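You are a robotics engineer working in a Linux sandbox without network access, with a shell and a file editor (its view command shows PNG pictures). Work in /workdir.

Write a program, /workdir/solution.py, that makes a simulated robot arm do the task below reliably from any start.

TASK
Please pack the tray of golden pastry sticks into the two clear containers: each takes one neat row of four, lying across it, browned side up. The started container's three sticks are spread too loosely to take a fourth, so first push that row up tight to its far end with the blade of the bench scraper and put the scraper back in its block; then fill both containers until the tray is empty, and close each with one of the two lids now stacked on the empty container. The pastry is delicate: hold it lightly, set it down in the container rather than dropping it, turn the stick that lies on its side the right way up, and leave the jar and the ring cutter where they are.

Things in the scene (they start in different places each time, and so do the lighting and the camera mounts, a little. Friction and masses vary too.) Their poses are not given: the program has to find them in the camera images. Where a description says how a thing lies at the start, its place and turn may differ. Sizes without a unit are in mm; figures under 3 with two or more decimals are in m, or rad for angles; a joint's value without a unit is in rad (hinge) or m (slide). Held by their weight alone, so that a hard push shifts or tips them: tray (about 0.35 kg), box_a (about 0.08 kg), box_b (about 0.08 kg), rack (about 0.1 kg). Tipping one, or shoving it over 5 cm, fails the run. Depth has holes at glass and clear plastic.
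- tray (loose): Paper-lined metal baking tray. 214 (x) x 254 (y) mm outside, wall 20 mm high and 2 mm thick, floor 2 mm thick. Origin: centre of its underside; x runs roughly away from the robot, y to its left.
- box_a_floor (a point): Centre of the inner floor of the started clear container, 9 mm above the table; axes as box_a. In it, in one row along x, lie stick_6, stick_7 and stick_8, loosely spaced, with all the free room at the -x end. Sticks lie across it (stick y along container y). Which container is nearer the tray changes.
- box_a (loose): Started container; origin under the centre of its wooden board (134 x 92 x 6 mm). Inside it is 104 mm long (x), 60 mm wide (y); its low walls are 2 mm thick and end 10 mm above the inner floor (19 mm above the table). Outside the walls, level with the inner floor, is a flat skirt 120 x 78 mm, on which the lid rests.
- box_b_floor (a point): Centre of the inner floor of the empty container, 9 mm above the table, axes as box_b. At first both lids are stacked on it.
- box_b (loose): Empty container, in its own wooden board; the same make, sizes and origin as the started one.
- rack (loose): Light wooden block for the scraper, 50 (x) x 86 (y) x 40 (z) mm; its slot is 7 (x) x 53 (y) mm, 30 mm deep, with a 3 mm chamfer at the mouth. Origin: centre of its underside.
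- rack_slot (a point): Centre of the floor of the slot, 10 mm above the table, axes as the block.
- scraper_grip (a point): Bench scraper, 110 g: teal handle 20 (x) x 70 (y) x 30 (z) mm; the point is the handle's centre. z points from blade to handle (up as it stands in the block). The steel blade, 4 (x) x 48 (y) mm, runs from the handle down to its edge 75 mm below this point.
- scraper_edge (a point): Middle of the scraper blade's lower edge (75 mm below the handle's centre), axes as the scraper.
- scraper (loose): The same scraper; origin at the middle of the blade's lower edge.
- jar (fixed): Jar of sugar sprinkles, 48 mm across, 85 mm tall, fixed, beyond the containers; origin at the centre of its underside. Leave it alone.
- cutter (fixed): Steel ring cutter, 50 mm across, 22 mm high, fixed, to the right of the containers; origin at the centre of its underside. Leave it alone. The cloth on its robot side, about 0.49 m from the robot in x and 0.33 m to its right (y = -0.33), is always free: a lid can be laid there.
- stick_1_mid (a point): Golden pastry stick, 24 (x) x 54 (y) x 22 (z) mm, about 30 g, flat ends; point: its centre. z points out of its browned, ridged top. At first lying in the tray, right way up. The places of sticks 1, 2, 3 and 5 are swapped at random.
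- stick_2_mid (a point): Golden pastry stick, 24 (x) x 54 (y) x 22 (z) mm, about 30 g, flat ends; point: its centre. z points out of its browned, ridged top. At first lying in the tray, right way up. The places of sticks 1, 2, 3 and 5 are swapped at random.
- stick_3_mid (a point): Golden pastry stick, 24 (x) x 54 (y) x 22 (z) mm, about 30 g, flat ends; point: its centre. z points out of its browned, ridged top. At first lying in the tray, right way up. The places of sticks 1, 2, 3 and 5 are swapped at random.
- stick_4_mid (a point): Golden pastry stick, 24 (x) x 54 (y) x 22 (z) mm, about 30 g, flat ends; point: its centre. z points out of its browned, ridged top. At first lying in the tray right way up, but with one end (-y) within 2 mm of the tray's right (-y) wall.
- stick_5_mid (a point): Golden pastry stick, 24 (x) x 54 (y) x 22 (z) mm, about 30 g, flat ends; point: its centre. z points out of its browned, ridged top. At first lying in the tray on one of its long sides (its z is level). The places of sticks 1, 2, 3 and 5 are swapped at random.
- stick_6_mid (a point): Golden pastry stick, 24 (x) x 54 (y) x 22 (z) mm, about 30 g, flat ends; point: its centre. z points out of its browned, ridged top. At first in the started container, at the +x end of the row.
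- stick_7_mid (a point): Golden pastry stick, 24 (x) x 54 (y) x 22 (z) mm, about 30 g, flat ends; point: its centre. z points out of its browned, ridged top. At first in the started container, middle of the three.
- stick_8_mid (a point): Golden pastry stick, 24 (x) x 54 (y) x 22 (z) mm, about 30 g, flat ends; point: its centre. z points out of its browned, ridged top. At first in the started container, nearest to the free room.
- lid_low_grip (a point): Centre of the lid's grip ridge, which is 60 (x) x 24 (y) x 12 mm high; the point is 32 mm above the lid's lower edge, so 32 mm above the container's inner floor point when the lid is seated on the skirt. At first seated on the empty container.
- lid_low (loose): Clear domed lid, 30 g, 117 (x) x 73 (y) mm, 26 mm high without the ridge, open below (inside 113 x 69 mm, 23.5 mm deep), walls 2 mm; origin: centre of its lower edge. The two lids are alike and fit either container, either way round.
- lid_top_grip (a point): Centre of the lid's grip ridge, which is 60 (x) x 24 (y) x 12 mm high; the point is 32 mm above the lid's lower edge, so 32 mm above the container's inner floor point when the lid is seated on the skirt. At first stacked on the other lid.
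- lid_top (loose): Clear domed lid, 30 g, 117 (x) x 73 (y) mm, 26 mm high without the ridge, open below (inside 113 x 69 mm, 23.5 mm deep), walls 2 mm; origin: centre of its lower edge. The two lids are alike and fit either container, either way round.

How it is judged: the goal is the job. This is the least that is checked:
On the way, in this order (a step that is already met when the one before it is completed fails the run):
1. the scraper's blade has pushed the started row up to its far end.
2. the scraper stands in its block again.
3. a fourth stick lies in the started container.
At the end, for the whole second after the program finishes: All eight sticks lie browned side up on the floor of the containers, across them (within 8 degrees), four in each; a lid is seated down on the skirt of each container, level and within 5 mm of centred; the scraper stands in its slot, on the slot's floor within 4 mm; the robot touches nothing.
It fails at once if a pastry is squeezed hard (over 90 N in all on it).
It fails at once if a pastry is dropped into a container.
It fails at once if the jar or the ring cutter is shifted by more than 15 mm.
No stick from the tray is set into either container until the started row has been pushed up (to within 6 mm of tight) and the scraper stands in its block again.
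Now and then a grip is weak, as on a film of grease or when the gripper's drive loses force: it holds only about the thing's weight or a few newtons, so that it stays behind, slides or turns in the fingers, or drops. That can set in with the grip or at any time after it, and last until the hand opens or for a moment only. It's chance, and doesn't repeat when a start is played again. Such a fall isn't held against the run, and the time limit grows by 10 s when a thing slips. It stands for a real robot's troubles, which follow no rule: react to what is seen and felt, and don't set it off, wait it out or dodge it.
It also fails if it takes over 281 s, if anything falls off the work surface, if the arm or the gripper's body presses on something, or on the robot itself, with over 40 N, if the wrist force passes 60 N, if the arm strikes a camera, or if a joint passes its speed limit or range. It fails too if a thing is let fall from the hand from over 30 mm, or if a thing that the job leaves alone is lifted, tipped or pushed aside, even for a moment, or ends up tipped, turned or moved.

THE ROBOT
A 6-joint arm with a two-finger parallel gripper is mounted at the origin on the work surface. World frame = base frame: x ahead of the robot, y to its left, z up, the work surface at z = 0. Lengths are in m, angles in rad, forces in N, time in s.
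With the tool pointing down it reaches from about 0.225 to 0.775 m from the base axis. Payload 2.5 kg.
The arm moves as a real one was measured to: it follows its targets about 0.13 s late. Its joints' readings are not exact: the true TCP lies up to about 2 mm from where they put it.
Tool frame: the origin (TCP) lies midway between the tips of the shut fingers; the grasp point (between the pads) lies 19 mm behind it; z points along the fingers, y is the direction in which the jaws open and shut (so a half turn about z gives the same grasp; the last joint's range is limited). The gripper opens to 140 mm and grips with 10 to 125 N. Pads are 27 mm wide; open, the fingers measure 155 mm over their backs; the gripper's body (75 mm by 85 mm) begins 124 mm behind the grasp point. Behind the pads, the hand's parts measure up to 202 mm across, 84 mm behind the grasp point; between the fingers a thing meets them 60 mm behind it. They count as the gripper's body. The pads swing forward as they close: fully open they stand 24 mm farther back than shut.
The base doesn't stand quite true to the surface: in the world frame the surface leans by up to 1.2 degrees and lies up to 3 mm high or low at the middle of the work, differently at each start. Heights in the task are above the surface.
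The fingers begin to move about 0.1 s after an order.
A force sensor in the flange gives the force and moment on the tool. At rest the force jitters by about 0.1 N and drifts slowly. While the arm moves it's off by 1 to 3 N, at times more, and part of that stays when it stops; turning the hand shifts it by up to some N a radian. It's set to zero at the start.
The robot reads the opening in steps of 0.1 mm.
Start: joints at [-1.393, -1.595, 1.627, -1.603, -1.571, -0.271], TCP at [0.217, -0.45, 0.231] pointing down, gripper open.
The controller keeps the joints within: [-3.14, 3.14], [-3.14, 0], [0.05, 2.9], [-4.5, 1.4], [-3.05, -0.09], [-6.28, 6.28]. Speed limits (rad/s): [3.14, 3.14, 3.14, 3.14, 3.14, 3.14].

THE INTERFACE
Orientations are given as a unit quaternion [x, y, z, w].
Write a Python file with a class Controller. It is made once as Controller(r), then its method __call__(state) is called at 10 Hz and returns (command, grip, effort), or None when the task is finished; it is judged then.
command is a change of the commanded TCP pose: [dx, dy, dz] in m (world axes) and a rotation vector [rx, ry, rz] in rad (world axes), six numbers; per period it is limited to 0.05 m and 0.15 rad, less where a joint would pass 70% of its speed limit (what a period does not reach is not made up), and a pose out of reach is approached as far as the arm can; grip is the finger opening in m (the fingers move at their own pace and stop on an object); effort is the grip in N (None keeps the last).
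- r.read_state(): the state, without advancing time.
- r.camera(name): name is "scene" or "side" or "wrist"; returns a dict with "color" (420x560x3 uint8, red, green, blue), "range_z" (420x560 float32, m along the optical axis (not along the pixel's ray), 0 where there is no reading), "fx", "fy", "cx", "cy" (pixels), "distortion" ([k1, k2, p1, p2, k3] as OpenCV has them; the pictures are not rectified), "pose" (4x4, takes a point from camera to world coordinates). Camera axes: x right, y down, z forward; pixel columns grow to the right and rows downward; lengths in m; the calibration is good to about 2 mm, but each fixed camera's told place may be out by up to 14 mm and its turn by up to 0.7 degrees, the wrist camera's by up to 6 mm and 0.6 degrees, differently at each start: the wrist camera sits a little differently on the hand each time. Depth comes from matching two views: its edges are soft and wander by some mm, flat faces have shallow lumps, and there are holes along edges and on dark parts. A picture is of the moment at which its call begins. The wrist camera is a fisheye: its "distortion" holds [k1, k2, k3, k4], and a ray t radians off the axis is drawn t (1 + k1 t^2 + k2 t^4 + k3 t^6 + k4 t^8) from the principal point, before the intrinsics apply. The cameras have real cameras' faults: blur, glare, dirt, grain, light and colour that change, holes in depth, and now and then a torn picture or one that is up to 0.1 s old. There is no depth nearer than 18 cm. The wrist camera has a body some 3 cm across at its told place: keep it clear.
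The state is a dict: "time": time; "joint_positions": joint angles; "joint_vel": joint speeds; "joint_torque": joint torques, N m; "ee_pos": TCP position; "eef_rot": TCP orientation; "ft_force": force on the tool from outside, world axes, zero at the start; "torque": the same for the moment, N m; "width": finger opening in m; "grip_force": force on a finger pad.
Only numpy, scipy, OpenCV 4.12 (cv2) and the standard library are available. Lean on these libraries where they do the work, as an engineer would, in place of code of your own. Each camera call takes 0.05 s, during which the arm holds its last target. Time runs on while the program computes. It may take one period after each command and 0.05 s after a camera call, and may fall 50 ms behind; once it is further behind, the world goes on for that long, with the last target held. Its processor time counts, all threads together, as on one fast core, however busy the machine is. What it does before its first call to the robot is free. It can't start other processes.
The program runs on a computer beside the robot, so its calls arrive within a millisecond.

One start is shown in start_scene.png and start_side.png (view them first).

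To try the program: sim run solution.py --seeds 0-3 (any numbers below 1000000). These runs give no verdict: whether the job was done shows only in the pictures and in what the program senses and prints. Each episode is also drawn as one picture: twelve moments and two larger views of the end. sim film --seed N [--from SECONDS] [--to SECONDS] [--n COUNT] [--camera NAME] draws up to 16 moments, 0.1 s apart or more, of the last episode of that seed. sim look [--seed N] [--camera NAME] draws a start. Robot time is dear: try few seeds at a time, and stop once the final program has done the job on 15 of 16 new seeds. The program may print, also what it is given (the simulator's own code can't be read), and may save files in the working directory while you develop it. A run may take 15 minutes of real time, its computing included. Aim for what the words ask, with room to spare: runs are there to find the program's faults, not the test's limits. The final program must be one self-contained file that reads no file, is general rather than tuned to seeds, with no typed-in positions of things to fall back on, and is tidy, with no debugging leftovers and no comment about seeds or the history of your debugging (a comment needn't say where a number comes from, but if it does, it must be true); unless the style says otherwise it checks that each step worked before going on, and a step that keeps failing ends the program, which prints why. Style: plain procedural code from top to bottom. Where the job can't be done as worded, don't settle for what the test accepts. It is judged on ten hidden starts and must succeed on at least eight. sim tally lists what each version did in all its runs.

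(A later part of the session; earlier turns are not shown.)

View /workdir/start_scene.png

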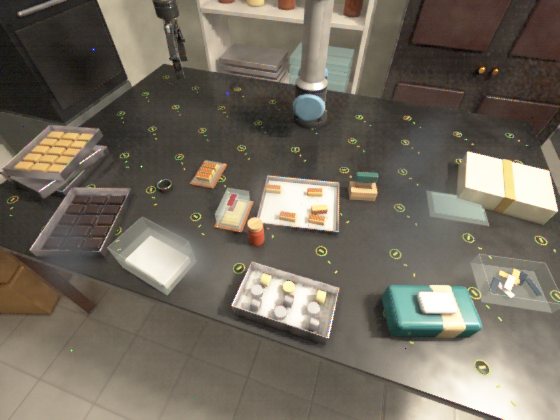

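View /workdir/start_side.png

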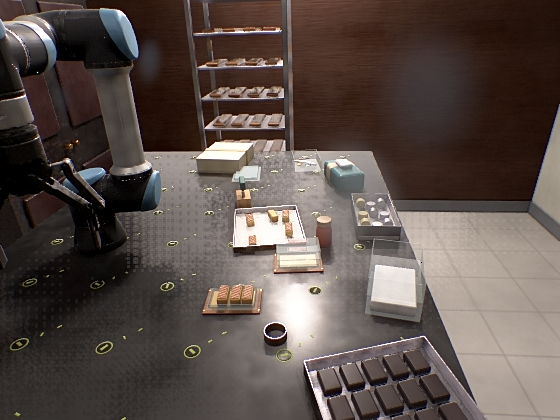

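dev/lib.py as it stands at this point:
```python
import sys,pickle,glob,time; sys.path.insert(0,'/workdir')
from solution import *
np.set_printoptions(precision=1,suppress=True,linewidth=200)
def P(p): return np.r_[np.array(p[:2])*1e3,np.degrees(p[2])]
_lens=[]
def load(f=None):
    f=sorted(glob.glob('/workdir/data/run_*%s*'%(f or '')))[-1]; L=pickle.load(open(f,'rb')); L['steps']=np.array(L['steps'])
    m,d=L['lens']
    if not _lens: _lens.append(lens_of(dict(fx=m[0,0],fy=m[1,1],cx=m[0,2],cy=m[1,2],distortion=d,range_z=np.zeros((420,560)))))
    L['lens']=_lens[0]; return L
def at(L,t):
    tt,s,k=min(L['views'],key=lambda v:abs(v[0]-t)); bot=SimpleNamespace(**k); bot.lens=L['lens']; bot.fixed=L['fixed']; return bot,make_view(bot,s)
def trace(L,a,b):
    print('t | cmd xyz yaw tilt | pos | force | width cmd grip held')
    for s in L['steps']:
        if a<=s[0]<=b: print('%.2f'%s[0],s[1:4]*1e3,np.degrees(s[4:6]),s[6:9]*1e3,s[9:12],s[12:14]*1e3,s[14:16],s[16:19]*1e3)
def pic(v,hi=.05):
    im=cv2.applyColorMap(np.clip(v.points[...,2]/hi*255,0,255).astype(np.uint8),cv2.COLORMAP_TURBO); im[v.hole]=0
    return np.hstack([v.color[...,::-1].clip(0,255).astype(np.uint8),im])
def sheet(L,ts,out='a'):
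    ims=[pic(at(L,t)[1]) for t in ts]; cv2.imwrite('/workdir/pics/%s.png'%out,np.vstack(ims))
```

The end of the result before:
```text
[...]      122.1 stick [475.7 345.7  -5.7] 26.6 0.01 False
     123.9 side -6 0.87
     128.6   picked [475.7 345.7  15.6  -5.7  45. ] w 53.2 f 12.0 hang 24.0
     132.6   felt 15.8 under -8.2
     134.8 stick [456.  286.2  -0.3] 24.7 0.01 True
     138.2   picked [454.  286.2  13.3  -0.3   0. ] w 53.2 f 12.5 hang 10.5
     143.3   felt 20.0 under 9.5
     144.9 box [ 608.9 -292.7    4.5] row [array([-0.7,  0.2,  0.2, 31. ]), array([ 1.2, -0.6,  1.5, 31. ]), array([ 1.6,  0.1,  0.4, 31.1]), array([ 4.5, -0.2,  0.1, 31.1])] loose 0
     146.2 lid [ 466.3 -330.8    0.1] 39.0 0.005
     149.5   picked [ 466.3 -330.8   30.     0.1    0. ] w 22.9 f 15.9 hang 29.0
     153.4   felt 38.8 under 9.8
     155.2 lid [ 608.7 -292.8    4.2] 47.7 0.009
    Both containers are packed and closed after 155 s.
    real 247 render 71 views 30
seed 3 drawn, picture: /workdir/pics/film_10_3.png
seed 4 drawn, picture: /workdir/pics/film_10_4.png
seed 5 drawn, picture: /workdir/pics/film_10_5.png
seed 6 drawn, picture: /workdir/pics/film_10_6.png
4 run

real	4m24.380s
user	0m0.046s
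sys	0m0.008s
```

```bash
cd /workdir/dev; python3 -c "
from lib import *
L=load('13418590'); trace(L,58.5,67.6)
L=load('13420969'); trace(L,82.6,89.5)
" | awk 'NR%2==1' | cut -c1-150
```

View /workdir/pics/film_10_4.png

```text
t | cmd xyz yaw tilt | pos | force | width cmd grip held
58.64 [ 430.8 -143.8   65.1] [-0.7  0. ] [ 430.8 -143.9   65.2] [ 2.9 -1.3  1.9] [22.9  4. ] [16.2  0. ] [ -37.1 -108.9   34.1]
58.84 [ 430.8 -143.8   71.1] [-0.7  0. ] [ 430.7 -143.8   65.4] [ 2.8 -1.  -0.1] [22.9  4. ] [16.1  1. ] [ -18.7 -107.1   29.5]
59.04 [ 430.8 -143.8   77.1] [-0.7  0. ] [ 430.7 -143.8   70.6] [ 2.8 -1.1 -0.5] [22.9  4. ] [16.1  1. ] [ -17.7 -103.8   29.4]
59.24 [ 437.8 -150.5   89.1] [-0.9  0. ] [ 430.7 -143.8   77.2] [ 2.7 -1.1 -0.3] [22.9  4. ] [16.1  1. ] [ -12.1 -111.5   27.7]
59.44 [ 475.9 -186.4   96. ] [-1.9  0. ] [ 438.5 -151.    88.2] [ 1.1  1.5 -0.4] [22.9  4. ] [16.1  1. ] [139.4  37.2  18.2]
59.64 [ 523.8 -231.5   96. ] [-3.  0.] [ 473.3 -183.6   96.2] [4.7 2.2 0.6] [22.9  4. ] [16.1  1. ] [ 33.1 -50.7  24.3]
59.84 [ 565.1 -270.4   91.3] [-4.1  0. ] [ 520.2 -227.9   96.7] [ 2.2 -2.1 -0.3] [22.9  4. ] [16.1  1. ] [ -9.3 -87.2  21.4]
60.04 [ 575.8 -280.5   70.6] [-4.3  0. ] [ 560.8 -266.4   91.2] [ 3.9 -1.6  1. ] [22.9  4. ] [16.1  1. ] [-142.  -260.9   23.3]
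60.24 [ 575.8 -280.5   65. ] [-4.3  0. ] [ 574.6 -279.5   72.7] [ 2.6 -1.4 -0.4] [22.9  4. ] [16.1  1. ] [ -74.6 -154.7   22.3]
60.44 [ 575.8 -280.5   65. ] [-4.3  0. ] [ 575.6 -280.4   65.2] [ 2.3 -0.9  0.5] [22.9  4. ] [16.1  1. ] [-26.3 -98.7  28. ]
60.64 [ 575.8 -280.5   60.8] [-4.3  0. ] [ 575.8 -280.5   64.7] [ 2.5 -1.   0.6] [22.9  4. ] [16.1  1. ] [-25.8 -95.6  26.4]
60.84 [ 575.8 -280.5   56.6] [-4.3  0. ] [ 575.8 -280.5   61.1] [ 3.  -0.6 -0. ] [22.9  4. ] [16.1  1. ] [ -18.5 -107.1   19.6]
61.04 [ 575.8 -280.5   52.4] [-4.3  0. ] [ 575.8 -280.5   56.9] [ 2.9 -0.8 -0.2] [22.9  4. ] [16.1  1. ] [ -18.5 -108.7   25.3]
61.24 [ 575.8 -280.5   50. ] [-4.3  0. ] [ 575.8 -280.5   52.7] [ 3.  -0.6 -0.2] [22.9  4. ] [16.1  1. ] [-12.  -97.   27.8]
61.44 [ 575.8 -280.5   48. ] [-4.3  0. ] [ 575.8 -280.5   50. ] [ 2.1 -0.9 -0. ] [22.9  4. ] [16.1  1. ] [-19.  -92.8  15. ]
61.64 [ 575.8 -280.5   46.1] [-4.3  0. ] [ 575.8 -280.5   48.2] [ 2.9 -1.5  0.7] [22.9  4. ] [16.1  1. ] [ -37.3 -106.9   32.7]
61.84 [ 575.8 -280.5   44.1] [-4.3  0. ] [ 575.8 -280.5   46.2] [ 3.  -1.3 -0.4] [22.9  4. ] [16.1  1. ] [-30.6 -98.8  27.8]
62.04 [ 575.8 -280.5   42.2] [-4.3  0. ] [ 575.8 -280.5   44.2] [ 2.3 -0.4 -0.7] [22.9  4. ] [16.1  1. ] [ -13.5 -101.2   25.8]
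62.24 [ 575.8 -280.5   40.2] [-4.3  0. ] [ 575.8 -280.5   42.3] [ 2.4 -1.3 -0. ] [22.9  4. ] [16.1  1. ] [-21.7 -98.9  21.2]
62.44 [ 575.8 -280.5   39.5] [-4.3  0. ] [ 575.8 -280.4   40.4] [ 2.5 -1.2 -0.3] [22.9  4. ] [16.1  1. ] [-30.7 -94.8  36.8]
62.64 [ 575.8 -280.5   38.5] [-4.3  0. ] [ 575.8 -280.5   39.5] [ 2.4 -1.2  0.1] [22.9  4. ] [16.1  1. ] [ -35.3 -101.7   26.5]
62.84 [ 575.8 -280.5   37.5] [-4.3  0. ] [ 575.9 -280.5   38.7] [ 2.3 -0.5  2.5] [22.9  4. ] [16.4  1. ] [ 65.3 -51.2  23.5]
63.04 [ 575.8 -280.5   36.5] [-4.3  0. ] [ 575.9 -280.5   37.8] [ 2.4 -0.8  2.4] [22.9  4. ] [16.8  1. ] [ 59.9 -83.2  28.5]
63.24 [ 575.8 -280.5   35.5] [-4.3  0. ] [ 575.9 -280.5   36.8] [ 2.7 -0.7  2.4] [22.9  4. ] [17.2  1. ] [ 84.1 -98.7  25.8]
63.44 [ 575.8 -280.5   34.5] [-4.3  0. ] [ 575.9 -280.5   35.8] [ 2.6 -0.7  2.4] [22.9  4. ] [17.6  1. ] [ 87.  -85.6  18.5]
63.64 [ 575.8 -280.5   39.6] [-4.3  0. ] [ 575.9 -280.5   34.8] [ 2.7 -0.7  2.6] [22.9  4. ] [18.  1.] [  90.4 -111.5   24.1]
63.84 [ 573.5 -281.5   66.2] [-4.3  0. ] [ 575.6 -280.3   39.8] [ 2.8 -0.5 -1.3] [22.9  4. ] [18.  1.] [-11.  -97.5  30.7]
64.04 [ 539.  -296.5   80.3] [-3.2  0. ] [ 572.2 -282.1   63.1] [ 3.2 -1.4 -0.2] [22.9  4. ] [18.  1.] [  51.  -285.9   28.6]
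64.24 [ 479.3 -322.5   80.3] [-1.5  0. ] [ 540.7 -296.3   78.7] [ 2.1 -0.1 -0.7] [22.9  4. ] [18.  1.] [  64.  -260.1   28.1]
64.44 [ 436.5 -341.2   70.8] [-0.2  0. ] [ 484.6 -321.    80.1] [ 5.3 -0.7 -0.9] [22.9  4. ] [18.  1.] [-34.7 -75.6  33.5]
64.64 [ 430.  -344.    46.6] [-0.  0.] [ 441.6 -339.6   71. ] [ 1.3 -1.7  0.2] [22.9  4. ] [18.  1.] [-80.2  75.1  26.3]
64.84 [ 430. -344.   41.] [-0.  0.] [ 430.5 -343.8   49.3] [ 2.7 -1.2 -1.1] [22.9  4. ] [18.  1.] [-34.3 -83.9  30.1]
65.04 [ 430. -344.   41.] [-0.  0.] [ 429.9 -343.9   41.3] [ 2.6 -1.2 -0.5] [22.9  4. ] [18.  1.] [ -24.8 -111.9   45.6]
65.24 [ 430.  -344.    38.2] [-0.  0.] [ 430.  -344.    40.8] [ 3.2 -1.1  0. ] [22.9  4. ] [18.  1.] [ -22.2 -107.7   32.3]
65.44 [ 430.  -344.    35.4] [-0.  0.] [ 430.  -344.    38.4] [ 2.8 -0.5 -0.5] [22.9  4. ] [18.  1.] [  -7.5 -113.6   25.9]
65.64 [ 430.  -344.    32.6] [-0.  0.] [ 430.  -344.    35.6] [ 3.  -0.9 -0.8] [22.9  4. ] [18.  1.] [ -21.5 -108.4   23.5]
65.84 [ 430. -344.   31.] [-0.  0.] [ 430.  -344.    32.8] [ 3.3 -0.4  0.1] [22.9  4. ] [18.  1.] [ -13.7 -104.7   30.5]
66.04 [ 430. -344.   30.] [-0.  0.] [ 430. -344.   31.] [ 2.7 -0.5  0.3] [22.9  4. ] [18.  1.] [-13.1 -96.3  28.3]
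66.24 [ 430. -344.   29.] [-0.  0.] [ 430.  -344.    30.1] [ 3.2 -1.   0.4] [22.9  4. ] [18.  1.] [ -15.5 -113.3   30.5]
66.44 [ 430. -344.   28.] [-0.  0.] [ 430.  -344.    29.1] [ 3.2 -0.8  0.3] [22.9  4. ] [18.  1.] [ -11.5 -112.3   30.9]
66.64 [ 430. -344.   27.] [-0.  0.] [ 430.  -344.    28.1] [ 2.8 -0.9  0.3] [22.9  4. ] [18.  1.] [ -20.6 -109.1   27.4]
66.84 [ 430. -344.   26.] [-0.  0.] [ 430.  -344.    27.1] [ 3.1 -1.   0.1] [22.9  4. ] [18.  1.] [ -30.3 -106.6   22.5]
67.04 [ 430. -344.   25.] [-0.  0.] [ 430.  -344.    26.1] [ 3.6 -1.1  0.5] [22.9  4. ] [18.1  1. ] [  -2.8 -101.3   31.6]
67.24 [ 430.  -344.    26.2] [-0.  0.] [ 430.2 -344.3   25.9] [ 3.1 -0.8  4.9] [22.9  4. ] [21.4  1. ] [-14.  -50.6  30.2]
67.44 [ 430.  -344.    26.2] [-0.  0.] [ 430.  -344.    26.1] [ 3.2 -1.4 -0.4] [22.9 30.9] [18.1  0. ] [ -26.  -110.1   31.4]
t | cmd xyz yaw tilt | pos | force | width cmd grip held
82.74 [412.  187.3  15.5] [91.6  0. ] [412.1 187.3  15.5] [-3.4 -4.2  1.4] [23.2  6. ] [12.2  0. ] [-131.3   85.3 -188.2]
82.94 [412.  187.3  16.8] [91.6  0. ] [412.1 187.3  15.5] [-3.3 -4.4  0.8] [23.2  6. ] [12.1  1. ] [-113.9   56.7 -187.2]
83.14 [412.  187.3  23.5] [91.6  0. ] [411.9 187.3  16.8] [-3.4 -4.5 -0.4] [23.4  6. ] [9.3 1. ] [-131.1   66.  -192.2]
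83.34 [412.  187.3  27.5] [91.6  0. ] [412.  187.3  22.7] [-3.8 -4.7 -0.2] [23.4  6. ] [9.3 1. ] [-127.    85.1 -212.2]
83.54 [412.  187.3  45.3] [91.6  0. ] [411.9 187.3  27.8] [-3.6 -5.1 -1.4] [23.4  6. ] [9.3 1. ] [-133.7   89.4 -213.8]
83.74 [417.4 176.2  74.8] [91.7  0. ] [411.9 187.2  44.6] [-4.9 -4.9 -0.7] [23.4  6. ] [9.3 1. ] [-119.6   94.4 -209.1]
83.94 [442.9 123.7  80.5] [92.  0.] [418.1 175.7  71.7] [-4.1 -3.  -0. ] [23.4  6. ] [9.3 1. ] [  54.7  170.5 -209.2]
84.14 [473.3  61.2  80.5] [92.4  0. ] [441.6 128.4  80.2] [-4.5 -4.5 -0.1] [23.4  6. ] [9.3 1. ] [ -74.4   99.2 -194.1]
84.34 [503.7  -1.3  80.5] [92.8  0. ] [471.6  66.8  80.6] [-2.2 -5.2  0.6] [23.4  6. ] [9.3 1. ] [-137.    73.9 -215.8]
84.54 [534.2 -63.8  80.5] [93.2  0. ] [501.9   4.3  80.7] [-3.3 -6.5 -1.7] [23.4  6. ] [9.3 1. ] [-121.3   82.5 -188.9]
84.74 [ 564.6 -126.4   80.5] [93.6  0. ] [532.3 -58.3  80.8] [-4.8 -4.   0.8] [23.4  6. ] [9.3 1. ] [-149.2   74.5 -217.2]
84.94 [ 595.  -188.9   80.5] [94.  0.] [ 562.7 -120.9   80.8] [-2.7 -3.3 -1. ] [23.4  6. ] [9.3 1. ] [-133.5   69.3 -188.5]
85.14 [ 625.4 -251.4   80.5] [94.4  0. ] [ 593.2 -183.5   80.9] [-4.5 -3.6  0.4] [23.4  6. ] [9.3 1. ] [-136.3   74.3 -208.4]
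85.34 [ 642.9 -287.3   65.3] [94.7  0. ] [ 622.9 -245.    80.2] [-2.2 -4.1 -0.1] [23.4  6. ] [9.3 1. ] [-271.    18.4 -193.6]
85.54 [ 644.  -289.6   48.7] [94.7  0. ] [ 640.8 -283.    66.5] [-3.  -6.3 -0.5] [23.4  6. ] [9.3 1. ] [-346.   -26.3 -187.4]
85.74 [ 644.  -289.6   48.7] [94.7  0. ] [ 643.6 -289.3   50.6] [-3.3 -4.5 -0.5] [23.4  6. ] [9.3 1. ] [-177.3   53.5 -215.2]
85.94 [ 644.  -289.6   45.7] [94.7  0. ] [ 644.  -289.6   48.7] [-3.9 -4.7  0.2] [23.4  6. ] [9.3 1. ] [-157.7   59.7 -207.6]
86.14 [ 644.  -289.6   39.7] [94.7  0. ] [ 644.1 -289.7   46.1] [-3.6 -5.   0.7] [23.4  6. ] [9.3 1. ] [-159.7   66.9 -205.6]
86.34 [ 644.  -289.6   34.7] [94.7  0. ] [ 644.  -289.6   40.2] [-4.5 -4.4  0.2] [23.4  6. ] [9.3 1. ] [-147.3   78.1 -204.6]
86.54 [ 644.  -289.6   31.9] [94.7  0. ] [ 644.  -289.6   35.1] [-4.3 -4.7 -0. ] [23.4  6. ] [9.3 1. ] [-161.5   73.8 -210.6]
86.74 [ 644.  -289.6   29.1] [94.7  0. ] [ 644.  -289.6   32.1] [-3.4 -4.9  0.1] [23.4  6. ] [9.3 1. ] [-145.9   65.  -202.9]
86.94 [ 644.  -289.6   26.3] [94.7  0. ] [ 644.  -289.6   29.3] [-4.1 -4.5 -0.3] [23.4  6. ] [9.3 1. ] [-151.6   88.3 -219.3]
87.14 [ 644.  -289.6   23.7] [94.7  0. ] [ 644.  -289.6   26.5] [-3.5 -4.7 -0. ] [23.4  6. ] [9.3 1. ] [-162.    51.4 -213.3]
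87.34 [ 645.1 -289.5   23.7] [94.7  0. ] [ 644.1 -289.6   24.1] [-3.4 -4.8 -0.3] [23.4  6. ] [9.3 1. ] [-151.9   69.1 -219.2]
87.54 [ 647.4 -289.4   23.7] [94.7  0. ] [ 645.1 -289.5   23.7] [-3.5 -5.2 -0.1] [23.4  6. ] [9.3 1. ] [-158.5   74.4 -213.9]
87.74 [ 648.5 -289.3   23.7] [94.7  0. ] [ 647.1 -289.4   23.7] [-4.1 -4.8  0.5] [23.4  6. ] [9.3 1. ] [-145.2   63.6 -207.2]
87.94 [ 648.5 -289.3   22.7] [94.7  0. ] [ 648.4 -289.3   23.6] [-4.5 -4.9  0.1] [23.4  6. ] [9.3 1. ] [-153.8  144.4 -207.5]
88.14 [ 648.5 -289.3   21.7] [94.7  0. ] [ 648.5 -289.3   22.8] [-3.6 -4.8 -0.2] [23.4  6. ] [9.3 1. ] [-154.5  163.  -211. ]
88.34 [ 648.5 -289.3   20.7] [94.7  0. ] [ 648.5 -289.3   21.8] [-4.3 -4.8  0.7] [23.4  6. ] [9.3 1. ] [-127.7  280.7 -206.2]
88.54 [ 648.5 -289.3   19.7] [94.7  0. ] [ 648.5 -289.3   20.9] [-4.1 -4.7  0.9] [23.4  6. ] [9.3 1. ] [-152.8  272.3 -196.9]
88.74 [ 648.5 -289.3   18.7] [94.7  0. ] [ 648.5 -289.3   19.9] [-4.8 -4.7  0.6] [23.4  6. ] [9.3 1. ] [-158.2  293.8 -197.8]
88.94 [ 648.5 -289.3   17.7] [94.7  0. ] [ 648.5 -289.3   18.9] [-4.2 -5.   1. ] [23.4  6. ] [9.3 1. ] [-169.6  278.1 -206. ]
89.14 [ 648.5 -289.3   18.6] [94.7  0. ] [ 648.6 -289.4   18.4] [-4.5 -5.   3.2] [23.5  6. ] [9.2 1. ] [-129.6  351.6 -207. ]
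89.34 [ 648.5 -289.3   18.6] [94.7  0. ] [ 648.5 -289.3   18.5] [-3.8 -5.2  0.1] [23.5 31.5] [7.2 0. ] [-168.6   82.9 -219.3]
```

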